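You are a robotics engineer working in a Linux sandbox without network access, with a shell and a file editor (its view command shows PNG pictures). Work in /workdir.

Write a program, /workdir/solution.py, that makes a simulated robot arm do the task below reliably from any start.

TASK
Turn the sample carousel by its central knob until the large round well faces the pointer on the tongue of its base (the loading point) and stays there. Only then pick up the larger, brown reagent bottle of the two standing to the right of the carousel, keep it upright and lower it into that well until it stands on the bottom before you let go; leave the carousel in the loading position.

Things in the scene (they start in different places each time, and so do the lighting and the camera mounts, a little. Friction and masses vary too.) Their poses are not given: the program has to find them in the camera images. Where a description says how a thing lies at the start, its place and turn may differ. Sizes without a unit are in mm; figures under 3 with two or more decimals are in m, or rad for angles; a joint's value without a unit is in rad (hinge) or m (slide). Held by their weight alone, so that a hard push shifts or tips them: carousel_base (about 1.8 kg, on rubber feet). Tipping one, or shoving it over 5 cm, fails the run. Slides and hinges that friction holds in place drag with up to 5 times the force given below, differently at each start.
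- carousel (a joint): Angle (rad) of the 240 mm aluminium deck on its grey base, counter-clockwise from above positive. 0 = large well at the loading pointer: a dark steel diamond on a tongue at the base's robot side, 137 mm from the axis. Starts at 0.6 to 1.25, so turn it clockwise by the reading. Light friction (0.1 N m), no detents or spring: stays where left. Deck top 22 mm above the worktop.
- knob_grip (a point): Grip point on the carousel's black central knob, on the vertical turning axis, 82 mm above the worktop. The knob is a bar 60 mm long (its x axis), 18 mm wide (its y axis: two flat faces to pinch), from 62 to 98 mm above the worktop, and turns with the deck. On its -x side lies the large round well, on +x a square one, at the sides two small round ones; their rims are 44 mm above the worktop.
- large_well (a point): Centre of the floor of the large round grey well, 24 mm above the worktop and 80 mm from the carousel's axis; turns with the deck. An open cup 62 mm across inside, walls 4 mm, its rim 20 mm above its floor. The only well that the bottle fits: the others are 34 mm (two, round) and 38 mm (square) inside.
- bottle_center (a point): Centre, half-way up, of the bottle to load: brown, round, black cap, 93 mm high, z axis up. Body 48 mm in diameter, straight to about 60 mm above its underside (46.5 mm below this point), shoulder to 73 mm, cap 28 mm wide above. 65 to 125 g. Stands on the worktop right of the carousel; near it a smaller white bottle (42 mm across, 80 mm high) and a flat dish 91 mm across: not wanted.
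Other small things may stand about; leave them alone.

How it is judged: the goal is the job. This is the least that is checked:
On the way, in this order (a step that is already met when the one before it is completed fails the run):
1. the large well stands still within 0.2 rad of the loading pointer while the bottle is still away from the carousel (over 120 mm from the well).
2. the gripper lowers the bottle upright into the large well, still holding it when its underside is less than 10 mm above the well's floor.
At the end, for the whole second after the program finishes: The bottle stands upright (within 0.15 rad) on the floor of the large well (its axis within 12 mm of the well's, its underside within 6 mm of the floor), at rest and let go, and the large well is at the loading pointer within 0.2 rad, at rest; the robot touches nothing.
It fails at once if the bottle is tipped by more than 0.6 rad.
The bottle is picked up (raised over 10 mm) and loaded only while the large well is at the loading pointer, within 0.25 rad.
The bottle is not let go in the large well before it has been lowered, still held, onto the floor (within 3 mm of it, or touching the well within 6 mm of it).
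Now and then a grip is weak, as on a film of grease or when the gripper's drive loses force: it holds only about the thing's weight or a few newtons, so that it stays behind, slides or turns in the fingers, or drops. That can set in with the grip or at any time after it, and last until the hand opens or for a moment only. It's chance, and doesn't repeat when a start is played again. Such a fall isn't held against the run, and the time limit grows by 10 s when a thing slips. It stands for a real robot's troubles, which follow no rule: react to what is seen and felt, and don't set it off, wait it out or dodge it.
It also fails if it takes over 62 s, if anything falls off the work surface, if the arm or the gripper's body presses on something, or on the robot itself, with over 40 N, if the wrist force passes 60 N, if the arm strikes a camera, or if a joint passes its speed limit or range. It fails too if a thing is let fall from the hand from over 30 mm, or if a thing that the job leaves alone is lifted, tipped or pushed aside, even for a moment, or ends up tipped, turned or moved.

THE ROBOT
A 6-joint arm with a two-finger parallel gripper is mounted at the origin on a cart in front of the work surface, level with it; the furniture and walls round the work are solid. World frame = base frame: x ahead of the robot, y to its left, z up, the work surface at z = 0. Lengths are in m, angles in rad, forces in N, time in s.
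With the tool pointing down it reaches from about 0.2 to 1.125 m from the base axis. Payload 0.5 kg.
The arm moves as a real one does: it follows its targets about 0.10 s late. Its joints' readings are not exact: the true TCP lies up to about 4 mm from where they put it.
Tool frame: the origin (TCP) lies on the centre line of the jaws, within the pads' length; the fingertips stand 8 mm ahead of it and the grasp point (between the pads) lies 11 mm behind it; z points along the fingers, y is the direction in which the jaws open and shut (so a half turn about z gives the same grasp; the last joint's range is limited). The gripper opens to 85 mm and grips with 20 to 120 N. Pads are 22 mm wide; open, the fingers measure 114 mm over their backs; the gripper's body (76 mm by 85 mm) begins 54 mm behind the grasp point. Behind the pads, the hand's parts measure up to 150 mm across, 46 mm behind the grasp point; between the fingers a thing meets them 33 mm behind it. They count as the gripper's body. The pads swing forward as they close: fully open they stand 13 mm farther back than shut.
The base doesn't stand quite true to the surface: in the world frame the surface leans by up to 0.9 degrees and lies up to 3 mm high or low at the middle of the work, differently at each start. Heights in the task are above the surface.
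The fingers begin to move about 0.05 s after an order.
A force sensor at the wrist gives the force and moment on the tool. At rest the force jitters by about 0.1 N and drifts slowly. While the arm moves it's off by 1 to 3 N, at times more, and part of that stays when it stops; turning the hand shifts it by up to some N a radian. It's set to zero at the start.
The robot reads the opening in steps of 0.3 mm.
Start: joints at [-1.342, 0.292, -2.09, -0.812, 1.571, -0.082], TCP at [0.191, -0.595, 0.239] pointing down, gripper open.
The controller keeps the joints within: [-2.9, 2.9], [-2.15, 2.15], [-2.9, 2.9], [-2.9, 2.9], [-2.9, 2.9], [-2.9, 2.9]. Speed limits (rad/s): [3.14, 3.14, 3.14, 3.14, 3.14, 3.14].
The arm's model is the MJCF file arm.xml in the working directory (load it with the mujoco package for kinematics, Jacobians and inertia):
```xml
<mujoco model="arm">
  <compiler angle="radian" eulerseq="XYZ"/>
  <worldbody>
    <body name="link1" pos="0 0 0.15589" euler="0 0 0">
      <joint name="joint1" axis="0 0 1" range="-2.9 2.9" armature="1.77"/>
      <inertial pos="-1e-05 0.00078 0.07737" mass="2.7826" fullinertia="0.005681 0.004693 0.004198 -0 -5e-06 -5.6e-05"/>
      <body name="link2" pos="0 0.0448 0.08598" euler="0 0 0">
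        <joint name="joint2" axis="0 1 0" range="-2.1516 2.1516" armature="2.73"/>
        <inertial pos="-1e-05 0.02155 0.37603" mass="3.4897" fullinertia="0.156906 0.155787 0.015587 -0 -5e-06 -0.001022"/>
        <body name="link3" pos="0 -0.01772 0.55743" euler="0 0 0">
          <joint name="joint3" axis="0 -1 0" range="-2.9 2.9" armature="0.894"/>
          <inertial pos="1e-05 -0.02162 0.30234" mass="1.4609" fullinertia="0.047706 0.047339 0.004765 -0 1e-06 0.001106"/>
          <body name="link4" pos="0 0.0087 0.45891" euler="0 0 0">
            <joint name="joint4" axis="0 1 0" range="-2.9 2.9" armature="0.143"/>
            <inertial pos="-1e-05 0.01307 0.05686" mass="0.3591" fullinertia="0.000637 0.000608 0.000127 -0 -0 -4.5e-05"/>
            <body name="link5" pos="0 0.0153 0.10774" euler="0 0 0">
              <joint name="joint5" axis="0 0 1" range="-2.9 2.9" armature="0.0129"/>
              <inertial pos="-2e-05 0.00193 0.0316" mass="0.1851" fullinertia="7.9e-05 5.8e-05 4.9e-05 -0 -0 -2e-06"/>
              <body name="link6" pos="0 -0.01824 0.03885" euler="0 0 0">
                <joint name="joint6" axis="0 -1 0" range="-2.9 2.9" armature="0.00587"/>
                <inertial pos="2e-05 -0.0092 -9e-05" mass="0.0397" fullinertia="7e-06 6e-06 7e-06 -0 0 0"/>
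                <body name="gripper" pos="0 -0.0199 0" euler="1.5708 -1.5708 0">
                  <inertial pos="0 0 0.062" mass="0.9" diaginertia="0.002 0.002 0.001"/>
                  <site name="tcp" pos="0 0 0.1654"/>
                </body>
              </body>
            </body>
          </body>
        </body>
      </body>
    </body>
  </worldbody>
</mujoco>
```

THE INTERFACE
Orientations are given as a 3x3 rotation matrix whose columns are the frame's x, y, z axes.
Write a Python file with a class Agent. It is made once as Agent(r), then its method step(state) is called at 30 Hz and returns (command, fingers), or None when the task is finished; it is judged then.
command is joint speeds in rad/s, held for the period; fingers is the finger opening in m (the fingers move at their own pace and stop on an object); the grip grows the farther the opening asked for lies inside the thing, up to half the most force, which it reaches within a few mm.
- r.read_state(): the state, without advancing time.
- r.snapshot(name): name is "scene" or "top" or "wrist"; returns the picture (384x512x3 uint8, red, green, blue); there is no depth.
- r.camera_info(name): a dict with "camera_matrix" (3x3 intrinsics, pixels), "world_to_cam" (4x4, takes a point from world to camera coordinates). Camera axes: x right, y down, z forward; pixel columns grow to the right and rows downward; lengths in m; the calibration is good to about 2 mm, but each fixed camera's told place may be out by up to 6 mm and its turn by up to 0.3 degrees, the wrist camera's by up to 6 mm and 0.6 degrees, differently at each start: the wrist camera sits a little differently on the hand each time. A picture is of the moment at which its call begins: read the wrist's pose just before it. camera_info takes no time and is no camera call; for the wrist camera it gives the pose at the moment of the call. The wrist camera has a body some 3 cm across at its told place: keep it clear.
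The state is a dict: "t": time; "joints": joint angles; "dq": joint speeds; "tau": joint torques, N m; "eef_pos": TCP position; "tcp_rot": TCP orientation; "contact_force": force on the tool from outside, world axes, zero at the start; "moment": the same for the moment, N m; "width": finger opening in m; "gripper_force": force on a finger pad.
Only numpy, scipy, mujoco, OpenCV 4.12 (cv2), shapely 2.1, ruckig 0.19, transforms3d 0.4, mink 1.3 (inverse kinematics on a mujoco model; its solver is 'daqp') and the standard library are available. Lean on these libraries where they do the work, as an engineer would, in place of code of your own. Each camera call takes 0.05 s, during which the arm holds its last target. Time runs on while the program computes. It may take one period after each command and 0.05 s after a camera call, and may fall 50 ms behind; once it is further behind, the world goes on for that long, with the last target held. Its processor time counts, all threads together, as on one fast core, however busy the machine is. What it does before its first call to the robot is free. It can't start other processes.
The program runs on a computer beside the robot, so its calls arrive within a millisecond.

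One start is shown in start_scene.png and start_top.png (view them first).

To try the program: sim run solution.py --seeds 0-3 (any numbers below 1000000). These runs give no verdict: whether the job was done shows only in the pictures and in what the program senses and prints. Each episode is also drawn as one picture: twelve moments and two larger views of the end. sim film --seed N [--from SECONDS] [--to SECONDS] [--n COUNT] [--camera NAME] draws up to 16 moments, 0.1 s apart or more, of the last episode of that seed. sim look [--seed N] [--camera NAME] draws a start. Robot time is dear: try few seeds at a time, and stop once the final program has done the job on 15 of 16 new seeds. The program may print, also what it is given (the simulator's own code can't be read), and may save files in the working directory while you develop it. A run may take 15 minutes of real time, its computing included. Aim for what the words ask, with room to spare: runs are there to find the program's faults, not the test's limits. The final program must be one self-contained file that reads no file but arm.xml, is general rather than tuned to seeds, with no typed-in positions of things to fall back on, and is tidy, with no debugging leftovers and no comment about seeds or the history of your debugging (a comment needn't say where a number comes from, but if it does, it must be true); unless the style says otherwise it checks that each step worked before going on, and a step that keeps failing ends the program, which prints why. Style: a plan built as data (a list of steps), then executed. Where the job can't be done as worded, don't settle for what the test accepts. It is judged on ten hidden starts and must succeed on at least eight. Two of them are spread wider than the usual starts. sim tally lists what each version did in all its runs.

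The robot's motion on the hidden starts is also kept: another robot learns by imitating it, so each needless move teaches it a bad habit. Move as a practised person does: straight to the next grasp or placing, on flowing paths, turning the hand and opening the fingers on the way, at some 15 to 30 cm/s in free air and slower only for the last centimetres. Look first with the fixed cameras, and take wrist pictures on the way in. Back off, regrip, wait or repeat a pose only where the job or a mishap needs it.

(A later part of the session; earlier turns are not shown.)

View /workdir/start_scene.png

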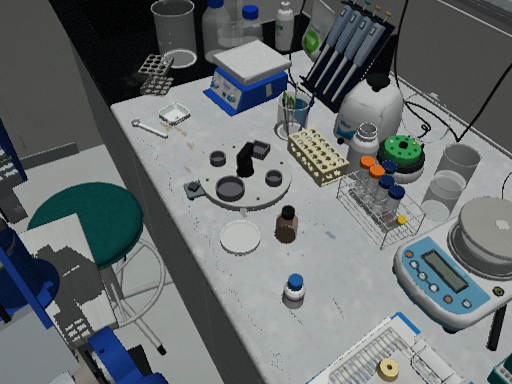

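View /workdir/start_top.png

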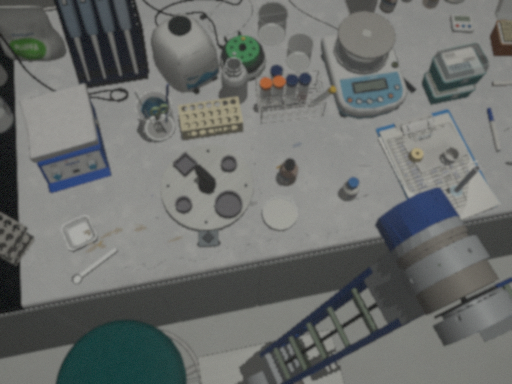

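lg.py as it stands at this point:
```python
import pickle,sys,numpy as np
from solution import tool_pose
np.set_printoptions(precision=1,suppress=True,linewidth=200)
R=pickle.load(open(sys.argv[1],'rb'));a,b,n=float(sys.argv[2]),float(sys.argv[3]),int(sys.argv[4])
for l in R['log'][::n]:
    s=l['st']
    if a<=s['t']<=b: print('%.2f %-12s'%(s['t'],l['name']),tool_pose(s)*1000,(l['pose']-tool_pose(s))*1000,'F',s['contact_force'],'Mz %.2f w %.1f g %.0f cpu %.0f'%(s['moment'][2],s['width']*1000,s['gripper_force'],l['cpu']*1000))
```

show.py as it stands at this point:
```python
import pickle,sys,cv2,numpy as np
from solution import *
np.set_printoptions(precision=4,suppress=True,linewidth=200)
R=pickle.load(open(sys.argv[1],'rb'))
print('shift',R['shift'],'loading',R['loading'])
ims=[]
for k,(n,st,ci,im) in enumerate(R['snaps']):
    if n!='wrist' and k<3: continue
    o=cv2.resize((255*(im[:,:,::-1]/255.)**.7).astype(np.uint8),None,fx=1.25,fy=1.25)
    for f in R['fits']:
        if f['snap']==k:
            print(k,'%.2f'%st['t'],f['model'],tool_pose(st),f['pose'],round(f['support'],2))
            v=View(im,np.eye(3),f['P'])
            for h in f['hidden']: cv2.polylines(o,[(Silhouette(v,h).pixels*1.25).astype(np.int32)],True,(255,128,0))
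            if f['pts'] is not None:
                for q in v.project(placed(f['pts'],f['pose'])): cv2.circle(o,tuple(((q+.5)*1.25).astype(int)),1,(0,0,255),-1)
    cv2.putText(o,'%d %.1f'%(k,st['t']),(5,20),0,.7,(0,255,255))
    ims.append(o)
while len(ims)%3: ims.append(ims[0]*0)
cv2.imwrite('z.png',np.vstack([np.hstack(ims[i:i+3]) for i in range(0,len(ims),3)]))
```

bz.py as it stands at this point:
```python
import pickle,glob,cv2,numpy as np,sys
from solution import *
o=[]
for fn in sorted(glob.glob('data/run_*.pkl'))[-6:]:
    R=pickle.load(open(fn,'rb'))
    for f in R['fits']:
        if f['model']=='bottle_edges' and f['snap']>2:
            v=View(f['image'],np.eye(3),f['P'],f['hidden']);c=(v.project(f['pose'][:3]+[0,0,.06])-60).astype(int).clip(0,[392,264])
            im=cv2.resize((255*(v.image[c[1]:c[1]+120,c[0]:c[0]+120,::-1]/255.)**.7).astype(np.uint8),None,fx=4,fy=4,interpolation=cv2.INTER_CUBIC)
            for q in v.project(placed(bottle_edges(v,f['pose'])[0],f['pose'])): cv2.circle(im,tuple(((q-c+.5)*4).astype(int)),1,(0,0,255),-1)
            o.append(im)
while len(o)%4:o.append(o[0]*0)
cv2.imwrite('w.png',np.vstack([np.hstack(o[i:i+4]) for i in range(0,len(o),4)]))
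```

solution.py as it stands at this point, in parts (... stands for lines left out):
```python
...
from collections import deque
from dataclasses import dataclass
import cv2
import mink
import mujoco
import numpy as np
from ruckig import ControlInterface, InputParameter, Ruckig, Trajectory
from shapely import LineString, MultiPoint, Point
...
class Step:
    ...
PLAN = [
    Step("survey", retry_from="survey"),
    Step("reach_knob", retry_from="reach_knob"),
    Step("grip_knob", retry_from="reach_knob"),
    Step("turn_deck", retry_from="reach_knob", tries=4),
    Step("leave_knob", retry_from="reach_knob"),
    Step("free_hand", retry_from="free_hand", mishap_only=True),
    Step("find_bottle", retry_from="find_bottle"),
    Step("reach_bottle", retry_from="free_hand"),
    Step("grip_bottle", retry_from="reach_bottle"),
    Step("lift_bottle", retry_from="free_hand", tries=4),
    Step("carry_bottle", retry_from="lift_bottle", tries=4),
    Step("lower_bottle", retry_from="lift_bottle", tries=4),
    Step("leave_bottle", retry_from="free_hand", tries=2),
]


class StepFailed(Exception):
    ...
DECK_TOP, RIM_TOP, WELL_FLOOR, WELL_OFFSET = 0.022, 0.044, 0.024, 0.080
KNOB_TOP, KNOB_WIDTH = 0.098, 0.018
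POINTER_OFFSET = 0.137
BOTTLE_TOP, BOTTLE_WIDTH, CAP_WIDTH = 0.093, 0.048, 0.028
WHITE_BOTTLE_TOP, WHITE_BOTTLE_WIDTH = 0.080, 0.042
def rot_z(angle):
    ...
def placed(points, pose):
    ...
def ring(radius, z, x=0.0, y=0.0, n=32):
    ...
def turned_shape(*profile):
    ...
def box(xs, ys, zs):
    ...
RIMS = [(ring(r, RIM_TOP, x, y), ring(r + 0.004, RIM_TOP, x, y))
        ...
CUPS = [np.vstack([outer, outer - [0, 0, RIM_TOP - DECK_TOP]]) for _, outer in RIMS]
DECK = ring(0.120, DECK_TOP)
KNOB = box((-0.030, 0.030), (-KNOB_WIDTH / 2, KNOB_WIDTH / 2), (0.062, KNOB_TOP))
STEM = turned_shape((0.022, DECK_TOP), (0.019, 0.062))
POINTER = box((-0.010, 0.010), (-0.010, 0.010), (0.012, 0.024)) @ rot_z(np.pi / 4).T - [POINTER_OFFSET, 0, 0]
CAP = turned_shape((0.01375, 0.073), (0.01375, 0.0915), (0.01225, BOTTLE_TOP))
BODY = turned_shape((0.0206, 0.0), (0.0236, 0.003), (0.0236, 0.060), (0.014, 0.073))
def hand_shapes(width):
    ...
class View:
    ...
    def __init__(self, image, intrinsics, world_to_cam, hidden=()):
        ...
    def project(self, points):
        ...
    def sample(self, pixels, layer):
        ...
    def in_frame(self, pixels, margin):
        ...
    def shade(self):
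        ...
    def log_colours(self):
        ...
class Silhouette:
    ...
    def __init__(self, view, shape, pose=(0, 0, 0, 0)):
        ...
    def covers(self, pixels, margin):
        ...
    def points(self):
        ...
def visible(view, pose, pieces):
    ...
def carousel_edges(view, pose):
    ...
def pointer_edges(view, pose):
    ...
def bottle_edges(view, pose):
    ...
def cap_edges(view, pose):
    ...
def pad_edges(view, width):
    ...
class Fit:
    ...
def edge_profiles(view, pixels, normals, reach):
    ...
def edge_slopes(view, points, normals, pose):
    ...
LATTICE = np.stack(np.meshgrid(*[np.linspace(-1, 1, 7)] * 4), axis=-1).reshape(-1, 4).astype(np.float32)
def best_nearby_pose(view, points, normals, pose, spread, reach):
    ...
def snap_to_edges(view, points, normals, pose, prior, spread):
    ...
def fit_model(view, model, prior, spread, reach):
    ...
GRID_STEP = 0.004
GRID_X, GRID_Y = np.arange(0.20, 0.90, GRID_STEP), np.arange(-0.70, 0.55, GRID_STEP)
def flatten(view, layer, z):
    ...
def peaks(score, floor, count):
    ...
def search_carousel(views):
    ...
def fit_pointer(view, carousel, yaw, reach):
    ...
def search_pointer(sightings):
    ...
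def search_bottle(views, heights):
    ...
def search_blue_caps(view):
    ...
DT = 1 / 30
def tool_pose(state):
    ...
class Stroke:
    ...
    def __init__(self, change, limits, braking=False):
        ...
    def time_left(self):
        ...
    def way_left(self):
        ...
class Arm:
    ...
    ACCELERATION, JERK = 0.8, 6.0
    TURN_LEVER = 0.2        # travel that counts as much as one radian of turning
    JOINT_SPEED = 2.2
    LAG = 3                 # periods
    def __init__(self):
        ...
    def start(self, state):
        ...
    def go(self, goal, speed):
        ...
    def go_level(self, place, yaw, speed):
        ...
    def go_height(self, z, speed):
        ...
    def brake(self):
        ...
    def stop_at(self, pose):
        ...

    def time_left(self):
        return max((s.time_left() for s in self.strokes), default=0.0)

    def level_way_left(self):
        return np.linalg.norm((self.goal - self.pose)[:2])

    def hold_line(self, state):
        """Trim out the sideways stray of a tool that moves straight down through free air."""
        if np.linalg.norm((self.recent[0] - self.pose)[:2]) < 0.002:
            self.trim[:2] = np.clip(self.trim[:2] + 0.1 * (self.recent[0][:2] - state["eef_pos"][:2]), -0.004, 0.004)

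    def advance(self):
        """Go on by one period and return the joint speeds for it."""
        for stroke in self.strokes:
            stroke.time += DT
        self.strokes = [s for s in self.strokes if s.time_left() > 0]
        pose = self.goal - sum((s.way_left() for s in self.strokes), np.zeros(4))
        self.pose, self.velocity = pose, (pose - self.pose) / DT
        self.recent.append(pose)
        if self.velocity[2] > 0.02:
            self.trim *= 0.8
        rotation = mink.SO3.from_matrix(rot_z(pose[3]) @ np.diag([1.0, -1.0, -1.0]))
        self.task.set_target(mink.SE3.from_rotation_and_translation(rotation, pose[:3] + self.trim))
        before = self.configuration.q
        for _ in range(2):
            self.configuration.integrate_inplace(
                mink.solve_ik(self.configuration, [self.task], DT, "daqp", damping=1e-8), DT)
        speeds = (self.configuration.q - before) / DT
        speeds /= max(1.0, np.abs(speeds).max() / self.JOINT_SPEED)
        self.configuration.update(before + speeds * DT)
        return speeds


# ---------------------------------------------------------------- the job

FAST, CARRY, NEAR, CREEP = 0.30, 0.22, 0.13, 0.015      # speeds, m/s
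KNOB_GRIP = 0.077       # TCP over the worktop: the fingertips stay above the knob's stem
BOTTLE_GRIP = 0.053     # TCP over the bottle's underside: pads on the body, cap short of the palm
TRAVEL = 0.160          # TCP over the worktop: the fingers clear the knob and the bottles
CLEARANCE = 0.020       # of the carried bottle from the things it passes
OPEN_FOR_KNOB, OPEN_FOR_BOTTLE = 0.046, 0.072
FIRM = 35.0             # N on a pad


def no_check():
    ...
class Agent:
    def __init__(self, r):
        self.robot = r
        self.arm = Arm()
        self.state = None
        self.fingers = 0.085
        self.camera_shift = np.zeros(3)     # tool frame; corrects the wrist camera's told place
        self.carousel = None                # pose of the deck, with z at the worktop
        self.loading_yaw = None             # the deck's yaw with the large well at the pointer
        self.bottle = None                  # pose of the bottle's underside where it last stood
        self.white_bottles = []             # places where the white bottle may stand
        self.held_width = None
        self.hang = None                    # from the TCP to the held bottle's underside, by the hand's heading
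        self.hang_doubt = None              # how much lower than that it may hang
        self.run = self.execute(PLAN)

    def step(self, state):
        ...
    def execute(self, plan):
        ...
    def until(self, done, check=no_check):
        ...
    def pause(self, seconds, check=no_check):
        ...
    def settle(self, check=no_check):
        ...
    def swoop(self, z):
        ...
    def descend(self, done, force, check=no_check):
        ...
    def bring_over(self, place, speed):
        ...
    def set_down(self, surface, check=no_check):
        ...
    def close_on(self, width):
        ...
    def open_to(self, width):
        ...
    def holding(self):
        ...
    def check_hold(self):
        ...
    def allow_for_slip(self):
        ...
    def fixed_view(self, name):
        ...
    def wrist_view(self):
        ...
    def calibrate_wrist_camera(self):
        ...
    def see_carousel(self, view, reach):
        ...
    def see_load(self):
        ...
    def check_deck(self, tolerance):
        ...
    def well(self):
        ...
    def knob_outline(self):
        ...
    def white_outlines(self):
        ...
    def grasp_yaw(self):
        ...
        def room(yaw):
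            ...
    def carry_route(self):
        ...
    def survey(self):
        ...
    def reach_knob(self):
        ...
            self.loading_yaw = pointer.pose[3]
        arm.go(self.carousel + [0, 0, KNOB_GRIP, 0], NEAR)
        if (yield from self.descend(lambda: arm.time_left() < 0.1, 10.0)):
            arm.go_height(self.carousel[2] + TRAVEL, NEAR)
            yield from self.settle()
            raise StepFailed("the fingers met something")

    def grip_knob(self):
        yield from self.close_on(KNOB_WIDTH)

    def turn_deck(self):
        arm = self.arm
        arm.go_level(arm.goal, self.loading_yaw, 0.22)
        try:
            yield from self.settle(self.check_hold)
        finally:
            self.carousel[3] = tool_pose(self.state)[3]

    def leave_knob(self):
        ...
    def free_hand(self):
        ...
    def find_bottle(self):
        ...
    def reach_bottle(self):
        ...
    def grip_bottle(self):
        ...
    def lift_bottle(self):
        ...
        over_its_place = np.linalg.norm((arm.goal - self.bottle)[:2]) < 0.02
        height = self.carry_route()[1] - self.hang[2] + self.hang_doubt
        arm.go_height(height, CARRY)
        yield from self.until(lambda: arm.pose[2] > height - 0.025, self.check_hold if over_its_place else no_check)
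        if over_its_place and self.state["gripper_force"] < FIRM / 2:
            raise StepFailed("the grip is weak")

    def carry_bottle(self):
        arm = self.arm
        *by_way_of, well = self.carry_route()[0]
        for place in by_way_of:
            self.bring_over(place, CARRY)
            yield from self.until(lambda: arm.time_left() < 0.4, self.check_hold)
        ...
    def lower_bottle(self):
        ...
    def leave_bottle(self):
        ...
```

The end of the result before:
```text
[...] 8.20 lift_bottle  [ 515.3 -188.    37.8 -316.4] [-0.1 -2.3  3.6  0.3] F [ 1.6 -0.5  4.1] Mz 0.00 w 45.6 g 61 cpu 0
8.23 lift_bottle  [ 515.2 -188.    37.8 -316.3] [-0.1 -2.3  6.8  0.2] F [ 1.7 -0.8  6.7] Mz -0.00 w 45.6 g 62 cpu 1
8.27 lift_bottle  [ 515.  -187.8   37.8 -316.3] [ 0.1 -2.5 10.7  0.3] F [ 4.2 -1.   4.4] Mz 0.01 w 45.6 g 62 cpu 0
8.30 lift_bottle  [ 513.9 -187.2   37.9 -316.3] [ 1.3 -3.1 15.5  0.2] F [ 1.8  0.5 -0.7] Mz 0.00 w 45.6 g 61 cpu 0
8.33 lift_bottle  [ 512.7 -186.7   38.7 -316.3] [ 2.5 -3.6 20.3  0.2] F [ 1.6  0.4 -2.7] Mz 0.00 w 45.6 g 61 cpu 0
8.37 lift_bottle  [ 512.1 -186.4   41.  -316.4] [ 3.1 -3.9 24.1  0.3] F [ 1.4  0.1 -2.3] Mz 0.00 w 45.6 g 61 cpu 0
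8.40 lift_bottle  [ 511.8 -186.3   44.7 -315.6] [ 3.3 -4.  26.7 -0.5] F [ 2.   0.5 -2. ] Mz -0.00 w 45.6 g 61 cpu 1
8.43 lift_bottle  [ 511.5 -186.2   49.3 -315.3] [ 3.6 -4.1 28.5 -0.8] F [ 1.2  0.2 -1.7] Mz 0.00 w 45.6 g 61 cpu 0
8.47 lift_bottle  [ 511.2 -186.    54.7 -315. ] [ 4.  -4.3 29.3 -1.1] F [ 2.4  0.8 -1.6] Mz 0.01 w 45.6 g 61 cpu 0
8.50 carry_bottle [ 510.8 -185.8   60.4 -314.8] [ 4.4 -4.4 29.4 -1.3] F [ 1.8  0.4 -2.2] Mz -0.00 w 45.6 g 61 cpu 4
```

```bash
cd /workdir; python lg.py data/run_1799224725258.pkl 3.6 6.2 2 | cut -c1-140; python lg.py data/run_1799224725258.pkl 12.0 13.3 1 | cut -c1-140;echo; python lg.py data/run_1799224725074.pkl 12.3 13 1 | cut -c1-140; python show.py data/run_1799224725258.pkl >/dev/null
```

View /workdir/z.png

```text
3.65 reach_knob   [ 537.5  100.   149.2 1277.4] [ -6.3  -6.7 -22.4  -5.2] F [ 0.4  1.6 -0.6] Mz -0.02 w 46.1 g 0 cpu 1
3.72 reach_knob   [ 535.9   98.4  139.  1278.2] [ -5.1  -5.9 -21.2  -6.3] F [ 0.6  0.5 -0.4] Mz -0.01 w 46.1 g 0 cpu 1
3.78 reach_knob   [ 534.7   96.8  129.  1277.9] [ -3.8  -4.4 -19.8  -6. ] F [ 1.   0.7 -0.4] Mz -0.02 w 46.1 g 0 cpu 0
3.85 reach_knob   [ 534.1   95.9  119.8 1277.9] [ -3.2  -3.5 -19.3  -6. ] F [ 1.2  0.8 -0.7] Mz -0.02 w 46.1 g 0 cpu 1
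3.92 reach_knob   [ 533.6   95.3  110.9 1278. ] [ -2.7  -2.8 -19.1  -6.2] F [ 1.1  1.2 -0.1] Mz -0.03 w 46.1 g 0 cpu 1
3.98 reach_knob   [ 533.    94.7  102.2 1278.2] [ -2.1  -2.3 -18.7  -6.4] F [0.7 1.  0.5] Mz -0.03 w 46.1 g 0 cpu 0
4.05 reach_knob   [ 532.5   94.2   93.6 1278.3] [ -1.6  -1.7 -16.3  -6.4] F [ 1.4  0.6 -0.1] Mz -0.02 w 46.1 g 0 cpu 0
4.12 reach_knob   [ 531.9   93.7   85.5 1278.3] [ -1.   -1.2 -11.2  -6.4] F [ 0.4  0.7 -0.7] Mz -0.02 w 46.1 g 0 cpu 1
4.18 grip_knob    [ 531.    93.1   79.1 1277.9] [-0.1 -0.6 -5.5 -6. ] F [ 0.3  0.7 -0.5] Mz -0.02 w 46.1 g 0 cpu 0
4.25 grip_knob    [ 530.    92.2   75.6 1276.8] [ 0.9  0.2 -2.  -5. ] F [ 0.5  1.  -0.6] Mz -0.01 w 40.2 g 0 cpu 0
4.32 grip_knob    [ 529.6   91.6   74.6 1275.8] [ 1.3  0.9 -1.  -3.9] F [ 1.   0.7 -0.3] Mz -0.01 w 30.3 g 0 cpu 0
4.38 grip_knob    [ 530.    90.9   74.8 1274.6] [ 0.9  1.5 -1.2 -2.7] F [ 9.8  0.  -6.6] Mz -0.03 w 20.4 g 5 cpu 0
4.45 turn_deck    [ 530.3   90.6   75.2 1273.8] [ 0.6  1.8 -1.6 -2.1] F [1.  2.7 6. ] Mz 0.00 w 17.2 g 62 cpu 0
4.52 turn_deck    [ 530.3   90.6   75.1 1273.6] [ 0.6  1.8 -1.6 -6.8] F [0.3 3.1 7.2] Mz 0.01 w 17.2 g 62 cpu 0
4.58 turn_deck    [ 530.3   90.6   75.1 1273.6] [  0.6   1.8  -1.5 -24.7] F [0.3 3.  7.1] Mz 0.00 w 17.2 g 62 cpu 0
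4.65 turn_deck    [ 530.3   90.6   75.1 1267.1] [  0.6   1.8  -1.5 -53.8] F [0.1 3.1 7.1] Mz 0.14 w 17.2 g 62 cpu 0
4.72 turn_deck    [ 530.2   90.6   75.1 1245. ] [  0.7   1.8  -1.5 -84.9] F [-0.8  3.3  8.3] Mz 0.16 w 17.2 g 62 cpu 1
4.78 turn_deck    [ 530.2   90.6   75.1 1206.6] [   0.7    1.8   -1.5 -113.8] F [-2.7  3.4 10. ] Mz 0.16 w 17.2 g 62 cpu 2
4.85 turn_deck    [ 530.    90.7   75.1 1152. ] [   0.8    1.8   -1.5 -132.2] F [-3.   3.7 12. ] Mz 0.18 w 17.2 g 63 cpu 0
4.92 turn_deck    [ 529.9   90.8   75.1 1086.1] [   0.9    1.7   -1.5 -139.7] F [-4.6  4.2 14.3] Mz 0.18 w 17.2 g 63 cpu 1
4.98 turn_deck    [ 529.8   90.9   75.1 1015.2] [   1.1    1.6   -1.5 -142.1] F [-6.2  4.4 16.5] Mz 0.17 w 17.2 g 63 cpu 0
5.05 turn_deck    [529.6  90.9  75.1 942.5] [   1.2    1.5   -1.5 -142.7] F [-7.1  4.9 17.7] Mz 0.19 w 17.2 g 63 cpu 1
5.12 turn_deck    [529.5  91.   75.1 869.4] [   1.4    1.4   -1.5 -143. ] F [-7.3  6.1 19.9] Mz 0.19 w 17.2 g 64 cpu 0
5.18 turn_deck    [529.4  91.1  75.  796.2] [   1.5    1.3   -1.4 -143.1] F [-9.4  6.9 21.2] Mz 0.21 w 17.2 g 64 cpu 1
5.25 turn_deck    [529.3  91.2  75.1 722.9] [   1.6    1.2   -1.5 -143.2] F [-9.7  7.8 22.5] Mz 0.20 w 17.2 g 64 cpu 1
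5.32 turn_deck    [529.2  91.4  75.  649.8] [   1.7    1.1   -1.4 -143.3] F [-11.2   8.7  23.5] Mz 0.21 w 17.2 g 64 cpu 0
5.38 turn_deck    [529.1  91.5  75.  576.5] [   1.8    0.9   -1.5 -142.6] F [-11.9   9.5  25. ] Mz 0.21 w 17.2 g 64 cpu 1
5.45 turn_deck    [529.   91.6  75.  503.5] [   1.9    0.8   -1.4 -135.1] F [-13.1  10.4  26. ] Mz 0.22 w 17.2 g 64 cpu 0
5.52 turn_deck    [528.9  91.8  75.  433.4] [   2.     0.7   -1.4 -115.2] F [-13.1  12.   26.9] Mz 0.21 w 17.2 g 65 cpu 0
5.58 turn_deck    [528.9  91.9  75.  372.2] [  2.    0.6  -1.4 -86.6] F [-13.2  13.2  27.4] Mz 0.21 w 17.2 g 65 cpu 0
5.65 turn_deck    [528.8  91.9  75.  325.8] [  2.    0.5  -1.4 -55.3] F [-13.8  13.7  27.6] Mz 0.21 w 17.2 g 65 cpu 0
5.72 turn_deck    [528.8  92.   75.  296. ] [  2.    0.4  -1.5 -28.9] F [-14.1  14.   28.3] Mz 0.19 w 17.2 g 65 cpu 0
5.78 turn_deck    [528.8  92.1  75.1 281.3] [  2.    0.4  -1.5 -14.3] F [-14.5  14.3  28.4] Mz 0.21 w 17.2 g 65 cpu 0
5.85 turn_deck    [528.8  92.1  75.  276. ] [ 2.   0.4 -1.4 -9. ] F [-14.2  14.3  28.5] Mz 0.21 w 17.2 g 65 cpu 0
5.92 leave_knob   [528.8  92.1  75.  274.5] [ 2.1  0.4 -1.4 -7.4] F [-14.2  14.4  28.6] Mz 0.21 w 17.2 g 65 cpu 0
5.98 leave_knob   [528.8  90.3  74.6 271.3] [ 2.1  2.1 -1.  -4.3] F [ 0.2 -1.5  0.2] Mz -0.01 w 23.0 g 0 cpu 0
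6.05 leave_knob   [528.8  90.1  74.6 270.5] [ 2.   2.3 -0.7 -3.4] F [0.  0.1 0.1] Mz -0.02 w 33.0 g 0 cpu 0
6.12 leave_knob   [528.7  89.8  74.4 269.5] [ 2.2  2.6  1.6 -2.5] F [ 0.7  0.2 -0.4] Mz -0.01 w 42.9 g 0 cpu 0
6.18 leave_knob   [527.9  89.7  73.8 268.2] [ 3.   2.7  7.5 -1.2] F [ 1.   0.4 -0.3] Mz -0.02 w 52.8 g 0 cpu 0
12.02 lower_bottle [453.9  62.4 154.8 269. ] [-0.8  8.  -2.7 -1.9] F [ 0.1  0.8 -1.1] Mz -0.03 w 45.6 g 38 cpu 0
12.05 lower_bottle [453.7  65.7 154.9 269.2] [-0.6  5.1 -5.1 -2.1] F [ 0.4  1.3 -1.5] Mz -0.02 w 45.6 g 38 cpu 61
12.13 lower_bottle [454.4  70.1 155.9 269.5] [-1.5  0.9 -9.3 -2.4] F [ 0.6  0.7 -1.4] Mz -0.02 w 45.6 g 38 cpu 1
12.17 lower_bottle [454.7  70.7 156.1 269.1] [ -2.    0.5 -13.6  -2. ] F [ 0.5  0.6 -0.5] Mz -0.02 w 45.6 g 38 cpu 0
12.20 lower_bottle [455.1  71.1 155.5 268.7] [ -2.5   0.2 -17.5  -1.6] F [ 0.7  0.2 -0.4] Mz -0.01 w 45.6 g 38 cpu 0
12.23 lower_bottle [455.5  71.2 153.7 268.2] [ -2.9   0.  -20.2  -1.1] F [ 1.3  1.  -0.2] Mz -0.02 w 45.6 g 38 cpu 1
12.27 lower_bottle [455.4  71.3 150.7 267.9] [ -2.9   0.  -21.5  -0.8] F [ 1.   0.6 -0.3] Mz -0.01 w 45.6 g 38 cpu 1
12.30 lower_bottle [455.2  71.2 146.8 267.6] [ -2.6   0.  -21.9  -0.6] F [ 1.3  0.5 -0.5] Mz -0.01 w 45.6 g 38 cpu 0
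12.33 lower_bottle [454.7  71.2 142.4 267.5] [ -2.2   0.1 -21.8  -0.4] F [ 1.   0.4 -0.9] Mz -0.02 w 45.6 g 38 cpu 0
12.37 lower_bottle [454.3  71.2 137.8 267.4] [ -1.7   0.1 -21.6  -0.4] F [ 0.9  0.4 -1. ] Mz -0.02 w 45.6 g 38 cpu 0
12.40 lower_bottle [453.9  71.2 133.2 267.4] [ -1.3   0.1 -21.4  -0.3] F [ 0.3  0.3 -1.7] Mz -0.02 w 45.6 g 38 cpu 2
12.43 lower_bottle [453.5  71.2 128.7 267.3] [ -1.    0.1 -21.2  -0.3] F [ 1.2  0.4 -1.6] Mz -0.02 w 45.6 g 38 cpu 2
12.47 lower_bottle [453.3  71.1 124.2 267.4] [ -0.8   0.1 -21.   -0.3] F [ 0.9  0.1 -1.3] Mz -0.02 w 45.6 g 38 cpu 0
12.50 lower_bottle [453.2  71.2 119.8 267.3] [ -0.6   0.1 -20.9  -0.2] F [ 1.  -0.2 -1.7] Mz -0.01 w 45.6 g 38 cpu 0
12.53 lower_bottle [453.1  71.1 115.4 267.2] [ -0.5   0.1 -20.8  -0.2] F [ 1.  -0.2 -1.2] Mz -0.02 w 45.6 g 38 cpu 0
12.57 lower_bottle [453.   71.1 111.  267.2] [ -0.5   0.1 -20.7  -0.2] F [ 1.3  0.2 -1.1] Mz -0.02 w 45.6 g 38 cpu 0
12.60 lower_bottle [453.   71.1 106.7 267.2] [ -0.5   0.1 -20.2  -0.1] F [ 0.6  0.4 -1. ] Mz -0.01 w 45.6 g 38 cpu 0
12.63 lower_bottle [453.   71.1 102.3 267.1] [ -0.4   0.1 -19.2  -0. ] F [ 0.4  0.3 -0.8] Mz -0.03 w 45.6 g 38 cpu 0
12.67 lower_bottle [452.9  71.1  98.  267.1] [ -0.4   0.1 -17.5  -0.1] F [ 0.5  0.2 -0.8] Mz -0.01 w 45.6 g 38 cpu 0
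12.70 lower_bottle [452.9  71.1  93.9 267.1] [ -0.3   0.1 -15.2   0. ] F [ 1.1  0.4 -1.3] Mz -0.02 w 45.6 g 38 cpu 1
12.73 lower_bottle [452.7  71.1  90.1 267.1] [ -0.2   0.1 -12.5   0. ] F [ 1.1  0.9 -2. ] Mz -0.02 w 45.6 g 38 cpu 0
12.77 lower_bottle [452.5  71.1  86.8 267. ] [  0.    0.2 -10.1   0.1] F [ 1.1  0.7 -1.5] Mz -0.03 w 45.6 g 38 cpu 1
12.80 lower_bottle [452.3  71.1  84.1 267. ] [ 0.2  0.2 -8.   0.1] F [ 0.9  0.7 -1.9] Mz -0.01 w 45.6 g 38 cpu 0
12.83 lower_bottle [452.2  71.1  82.  266.9] [ 0.3  0.2 -6.5  0.2] F [ 1.   0.3 -1.7] Mz -0.01 w 45.6 g 38 cpu 2
12.87 lower_bottle [452.1  71.1  80.5 266.9] [ 0.4  0.2 -5.4  0.2] F [ 0.9  0.8 -1.8] Mz -0.02 w 45.6 g 38 cpu 0
12.90 lower_bottle [452.1  71.1  79.3 266.9] [ 0.5  0.2 -4.7  0.1] F [ 0.8  0.6 -1.4] Mz -0.02 w 45.6 g 38 cpu 1
12.93 lower_bottle [452.2  71.1  78.5 266.9] [ 0.4  0.2 -4.4  0.2] F [ 0.5  0.4 -1.5] Mz -0.01 w 45.6 g 38 cpu 0
12.97 lower_bottle [452.2  71.1  77.8 266.9] [ 0.3  0.2 -4.2  0.2] F [ 0.5  0.4 -1.4] Mz -0.03 w 45.6 g 38 cpu 1
13.00 lower_bottle [452.3  71.1  77.1 266.8] [ 0.3  0.2 -4.1  0.2] F [ 0.7  0.4 -1.2] Mz -0.00 w 45.6 g 38 cpu 0
13.03 lower_bottle [452.4  71.1  76.5 266.7] [ 0.2  0.2 -4.   0.3] F [ 0.5  0.3 -1.4] Mz -0.01 w 45.6 g 38 cpu 0
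13.07 lower_bottle [452.4  71.1  75.9 266.8] [ 0.2  0.2 -3.9  0.3] F [ 0.6  0.7 -1.7] Mz -0.01 w 45.6 g 38 cpu 0
13.10 lower_bottle [452.4  71.1  75.3 266.7] [ 0.1  0.2 -3.7  0.3] F [ 0.7  0.6 -1.3] Mz -0.02 w 45.6 g 38 cpu 0
13.13 leave_bottle [452.7  71.2  74.9 266.7] [-0.2  0.1  0.   0.3] F [0.2 0.6 3.4] Mz -0.02 w 45.6 g 39 cpu 0
13.17 leave_bottle [453.   71.2  74.6 266.7] [-0.4  0.1  0.4  0.4] F [0.3 0.9 3.6] Mz -0.03 w 45.6 g 39 cpu 0
13.20 leave_bottle [452.8  71.2  74.3 266.7] [-0.3  0.1  0.6  0.4] F [ 1.   0.5 -0.9] Mz -0.01 w 47.2 g 5 cpu 0
13.23 leave_bottle [452.7  71.2  74.2 266.7] [-0.2  0.1  0.7  0.3] F [1.2 0.5 0.3] Mz -0.03 w 51.5 g 0 cpu 0
13.27 leave_bottle [452.   71.1  73.8 266.7] [0.5 0.1 1.2 0.4] F [ 0.   0.4 -0.1] Mz -0.01 w 56.3 g 0 cpu 0
13.30 leave_bottle [451.7  71.1  73.5 266.7] [0.8 0.1 1.7 0.3] F [ 1.1  0.  -0.1] Mz -0.01 w 61.1 g 0 cpu 1

12.32 lower_bottle [ 440.8  113.1   96.3 -207.2] [ -1.4   0.2 -16.    1.7] F [ 0.6 -1.1 -0.5] Mz -0.04 w 46.1 g 24 cpu 0
12.35 lower_bottle [ 440.6  113.1   92.1 -207.3] [ -1.2   0.2 -13.5   1.8] F [ 0.9 -1.  -1.3] Mz -0.05 w 46.1 g 24 cpu 0
12.38 lower_bottle [ 440.3  113.    88.2 -207.4] [ -0.9   0.3 -10.9   1.9] F [ 0.6 -1.2 -1.6] Mz -0.04 w 46.1 g 24 cpu 0
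12.42 lower_bottle [ 440.   113.    84.9 -207.4] [-0.6  0.3 -8.4  1.9] F [ 0.4 -0.8 -1.7] Mz -0.03 w 46.1 g 24 cpu 0
12.45 lower_bottle [ 439.8  113.    82.3 -207.5] [-0.4  0.4 -6.4  2. ] F [ 0.9 -1.  -1.4] Mz -0.04 w 46.1 g 24 cpu 0
12.48 lower_bottle [ 439.6  113.    80.3 -207.4] [-0.1  0.3 -4.9  1.9] F [ 0.8 -0.8 -1.1] Mz -0.05 w 46.1 g 24 cpu 0
12.52 lower_bottle [ 439.2  113.1   78.8 -207.1] [ 0.2  0.2 -4.   1.6] F [ 0.8 -1.  -1.1] Mz -0.05 w 46.1 g 24 cpu 2
12.55 lower_bottle [ 438.9  113.2   77.8 -206.8] [ 0.5  0.1 -3.4  1.3] F [ 0.4 -0.8 -1. ] Mz -0.04 w 46.1 g 24 cpu 0
12.58 lower_bottle [ 438.6  113.3   77.1 -206.6] [ 0.8  0.  -3.2  1.1] F [ 0.5 -0.5 -0.8] Mz -0.05 w 46.1 g 24 cpu 0
12.62 lower_bottle [ 438.3  113.4   76.5 -206.3] [ 1.1 -0.1 -3.2  0.8] F [ 0.5 -0.7 -0.9] Mz -0.04 w 46.1 g 24 cpu 1
12.65 lower_bottle [ 438.1  113.5   76.  -206.1] [ 1.3 -0.2 -3.2  0.6] F [ 0.6 -0.9 -0.8] Mz -0.04 w 46.1 g 24 cpu 0
12.68 lower_bottle [ 438.   113.5   75.6 -205.9] [ 1.4 -0.2 -3.2  0.4] F [ 0.6 -0.7 -0.7] Mz -0.03 w 46.1 g 24 cpu 1
12.72 lower_bottle [ 437.9  113.6   75.1 -205.8] [ 1.5 -0.3 -3.2  0.3] F [ 0.4 -0.7 -1.1] Mz -0.04 w 46.1 g 24 cpu 0
12.75 lower_bottle [ 437.9  113.6   74.7 -205.8] [ 1.5 -0.3 -3.3  0.3] F [ 0.7 -1.   1.9] Mz -0.03 w 46.1 g 24 cpu 0
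12.78 leave_bottle [ 438.2  113.7   74.4 -205.7] [ 1.2 -0.3  0.   0.2] F [ 0.4 -0.2  2.5] Mz -0.03 w 46.1 g 24 cpu 0
12.82 leave_bottle [ 438.3  113.7   74.  -205.7] [ 1.1 -0.4  0.4  0.2] F [ 0.5 -0.6  2.5] Mz -0.04 w 46.1 g 24 cpu 0
12.85 leave_bottle [ 438.1  113.6   73.7 -205.7] [ 1.3 -0.3  0.7  0.2] F [ 0.3 -1.  -0.3] Mz -0.03 w 47.7 g 0 cpu 0
12.88 leave_bottle [ 438.2  113.7   73.7 -205.7] [ 1.2 -0.3  0.7  0.2] F [ 1.3 -0.6  0.7] Mz -0.05 w 52.0 g 0 cpu 0
12.92 leave_bottle [ 437.6  113.6   73.4 -205.7] [ 1.8 -0.3  1.   0.2] F [ 0.2 -1.   0.3] Mz -0.05 w 56.8 g 0 cpu 0
12.95 leave_bottle [ 437.3  113.5   73.1 -205.7] [ 2.1 -0.2  1.6  0.2] F [ 1.  -1.2 -0.3] Mz -0.05 w 61.6 g 0 cpu 1
12.98 leave_bottle [ 437.   113.5   72.9 -205.7] [ 2.4 -0.2  2.5  0.2] F [ 0.7 -0.7 -0. ] Mz -0.03 w 66.5 g 0 cpu 1
```

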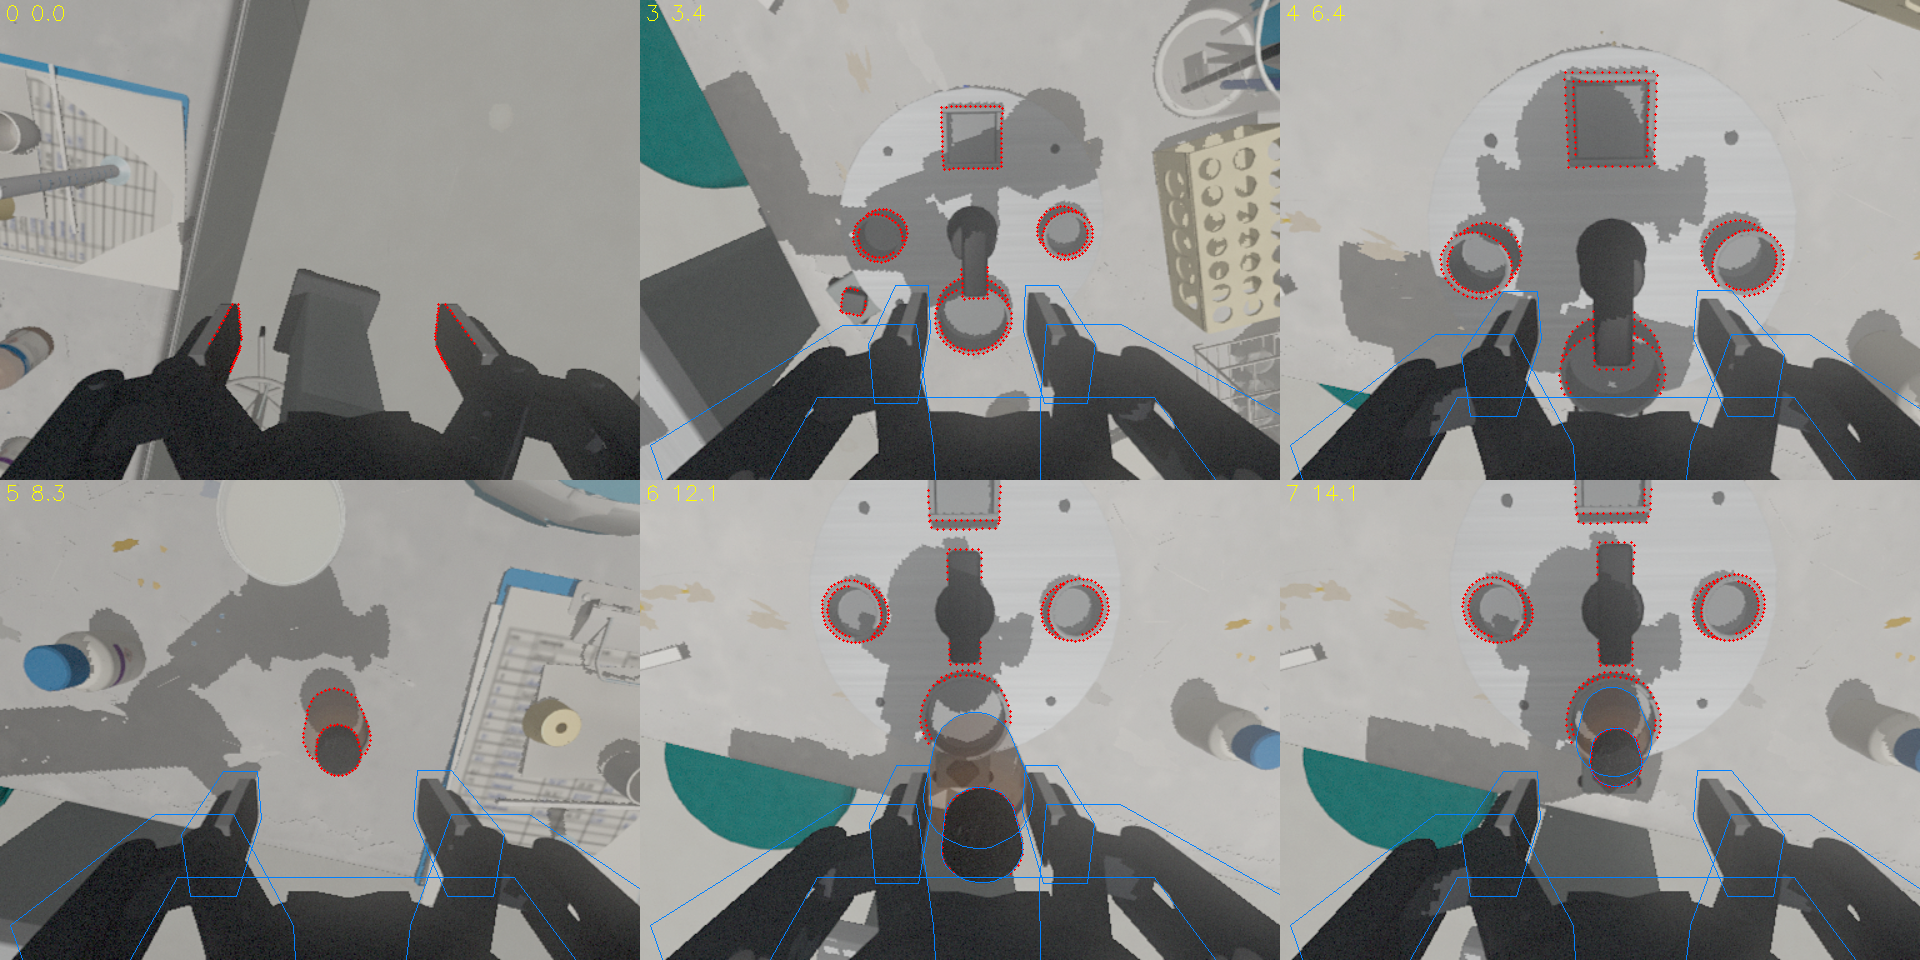

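```bash
cd /workdir; python - <<'E'
s=open('solution.py').read()
def rep(a,b):
    global s
    assert s.count(a)==1,a
    s=s.replace(a,b)
def between(a,b,new):
    global s
    i=s.index(a);j=s.index(b,i);s=s[:i]+new+s[j:]
between("    def hold_line","    def advance",'''    def hold_line(self, state):
        """Lean against the sideways stray of a tool that moves straight down through free air."""
        if np.linalg.norm((self.recent[0] - self.pose)[:2]) < 0.002:
            stray = np.clip(self.recent[0][:2] - state["eef_pos"][:2], -0.005, 0.005)
            self.trim[:2] += 0.3 * (0.8 * stray - self.trim[:2])

    def give_way(self, force):
        """Yield a little to a force on the tool, beyond what the sensor's drift may account for."""
        excess = force - np.clip(force, -4.0, 4.0)
        self.trim = np.clip(self.trim + 0.0004 * excess * DT, -0.005, 0.005)

''')
rep('''    def grip_knob(self):
''','''    def grip_knob(self):
        self.free_force = self.state["contact_force"]
''')
rep('''        arm.go_level(arm.goal, self.loading_yaw, 0.22)
        try:
            yield from self.settle(self.check_hold)''','''
        def follow_axis():
            arm.give_way(self.state["contact_force"] - self.free_force)
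            self.check_hold()

        arm.go_level(arm.goal, self.loading_yaw, CARRY)
        try:
            yield from self.settle(follow_axis)''')
rep("        self.held_width = None\n","        self.free_force = None              # the force reading just before the knob is gripped\n        self.held_width = None\n")
rep("BOTTLE_GRIP = 0.053","BOTTLE_GRIP = 0.051")
open('solution.py','w').write(s)
E
python - <<'E'
import pickle,glob
for fn in sorted(glob.glob('data/run_*')):
    L=pickle.load(open(fn,'rb'))['log']
    print(' '.join('%.0f'%l['st']['gripper_force'] for l in L if l['name'] in('lift_bottle','carry_bottle','lower_bottle') and 1)[:330])
E
cat > inj.py <<'E'

_A2=Agent
class Agent(_A2):
    t0=None
    def step(s,st):
        o=super().step(st)
        if o is None: return o
        name=_REC['log'][-1]['name']
        if name==STEP and s.t0 is None: s.t0=st['t']
        if s.t0 is not None and DELAY<=st['t']-s.t0<DELAY+DUR: return o[0],WIDTH
        return o
E
mv data/run_* old/
mk(){ (cat solution.py devtail.py; echo "STEP,DELAY,DUR,WIDTH='$2',$3,$4,$5"; cat inj.py) > $1.py; }
mk f_turn turn_deck 0.4 0.6 0.045; mk f_lift lift_bottle 0.0 0.45 0.0485; mk f_carry carry_bottle 0.7 0.25 0.052; mk f_lower lower_bottle 0.3 0.3 0.052
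for p in "f_turn 14" "f_lift 13" "f_carry 12" "f_lower 15"; do set -- $p; echo == $1; sim run $1.py --seeds $2 | grep -v '^1 run'; done
```

```text
61 61 61 61 61 62 62 61 61 61 61 61 61 61 61 61 61 61 61 61 61 61 61 61 61 54 64 64 64 64 64 64 64 64 64 64 64 64 64 64 64 64 64 64 64 64 64 64 64 64 64 64 64 64 64 64 64 64 64 64 64 64 64 64 64 64 64 64 64 64 64 64 64 64 64 64 64 64 64 64 64
61 61 61 61 61 61 61 61 61 61 61 61 61 61 61 61 61 61 61 61 61 61 61 61 61 61 61 61 61 61 61 61 61 61 61 61 61 61 61 61 61 61 61 61 61 61 61 61 61 61 61 61 61 61 61 61 61 61 61 61 61 61 61 61 61 61 61 61 61 61 61 61 61 61 61 61 61 61 61 61 61 61 61 61 61 62
61 61 61 61 61 61 30 27 25 24 24 24 24 24 24 24 24 24 24 24 24 24 24 24 24 24 24 24 24 24 24 24 24 24 24 24 24 24 24 24 24 24 24 24 24 24 24 24 24 24 24 24 24 24 24 24 24 24 24 24 24 24 24 24 24 24 24 24 24 24 24 24 24 24 24 24 24 24 24 24 24 24 24 24 24 24 24 24 24 24 24 24 24 24 24 24 24 24 24 24 24 24 24 24 24 24 24 24 24 24 
60 60 60 60 62 62 62 61 44 40 39 38 38 38 38 38 38 38 38 38 38 38 38 38 38 38 38 38 38 38 38 38 38 38 38 38 38 38 38 38 38 38 38 38 38 38 38 38 38 38 38 38 38 38 38 38 38 38 38 38 38 38 38 38 38 38 38 38 38 38 38 38 38 38 38 38 38 38 38 38 38 38 38 38 38 38 38 38 38 38 38 38 38 38 38 38 38 38 38 38 38 38 38 38 38 38 38 38 38 38 
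62 62 62 62 62 62 62 61 61 61 61 61 61 61 61 61 61 61 61 61 61 61 61 61 61 61 61 61 61 61 61 61 61 61 61 61 61 61 61 61 61 61 61 61 61 61 61 61 61 61 61 61 61 61 61 61 61 61 61 61 61 61 61 61 61 61 61 61 61 61 61 61 61 61 61 61 61 61 61 61 61 61 61 61 61 61 61 61 61 61 61 61 61 61 61 61 61 62
== f_turn
seed 14: ran (17.38 s)
  peaks (forces smoothed over 0.04 s; joint_speed as a share of its limit): {'wrist_N': 17.93, 'joint_speed': 0.36}
  printed:
    4.8 s: turn_deck failed: it slips: the opening has gone to 23 mm
    16.0 s: the bottle stands in the large well, at the loading point.
    data/run_1799224809298.pkl
seed 14 drawn, picture: /workdir/pics/film_24_14.png
== f_lift
seed 13: ran (16.8 s)
  peaks (forces smoothed over 0.04 s; joint_speed as a share of its limit): {'wrist_N': 13.84, 'joint_speed': 0.33}
  printed:
    8.6 s: lift_bottle failed: the grip is weak
    15.4 s: the bottle stands in the large well, at the loading point.
    data/run_1799224843983.pkl
seed 13 drawn, picture: /workdir/pics/film_25_13.png
== f_carry
seed 12: ran (19.68 s, 0.18 s of it while the program computed)
  peaks (forces smoothed over 0.04 s; joint_speed as a share of its limit): {'wrist_N': 5.31, 'joint_speed': 0.57}
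  printed:
    10.3 s: carry_bottle failed: it slips: the opening has gone to 51 mm
    10.7 s: carry_bottle failed: it slips: the opening has gone to 26 mm
    11.1 s: lift_bottle failed: the bottle is out of the hand
    14.0 s: reach_bottle failed: the wrist camera doesn't show the bottle
    16.4 s: reach_bottle failed: the wrist camera doesn't show the bottle
    18.0 s: reach_bottle failed: the wrist camera doesn't show the bottle
    Giving up: reach_bottle failed 3 times.
    data/run_1799224889539.pkl
seed 12 drawn, picture: /workdir/pics/film_26_12.png
== f_lower
seed 15: ran (18.62 s, 0.08 s of it while the program computed)
  peaks (forces smoothed over 0.04 s; joint_speed as a share of its limit): {'wrist_N': 10.95, 'joint_speed': 0.34}
  printed:
    11.3 s: lower_bottle failed: it slips: the opening has gone to 51 mm
    12.1 s: lower_bottle failed: it slips: the opening has gone to 27 mm
    12.4 s: lift_bottle failed: the bottle is out of the hand
    17.3 s: the bottle stands in the large well, at the loading point.
    data/run_1799224951647.pkl
seed 15 drawn, picture: /workdir/pics/film_27_15.png
```

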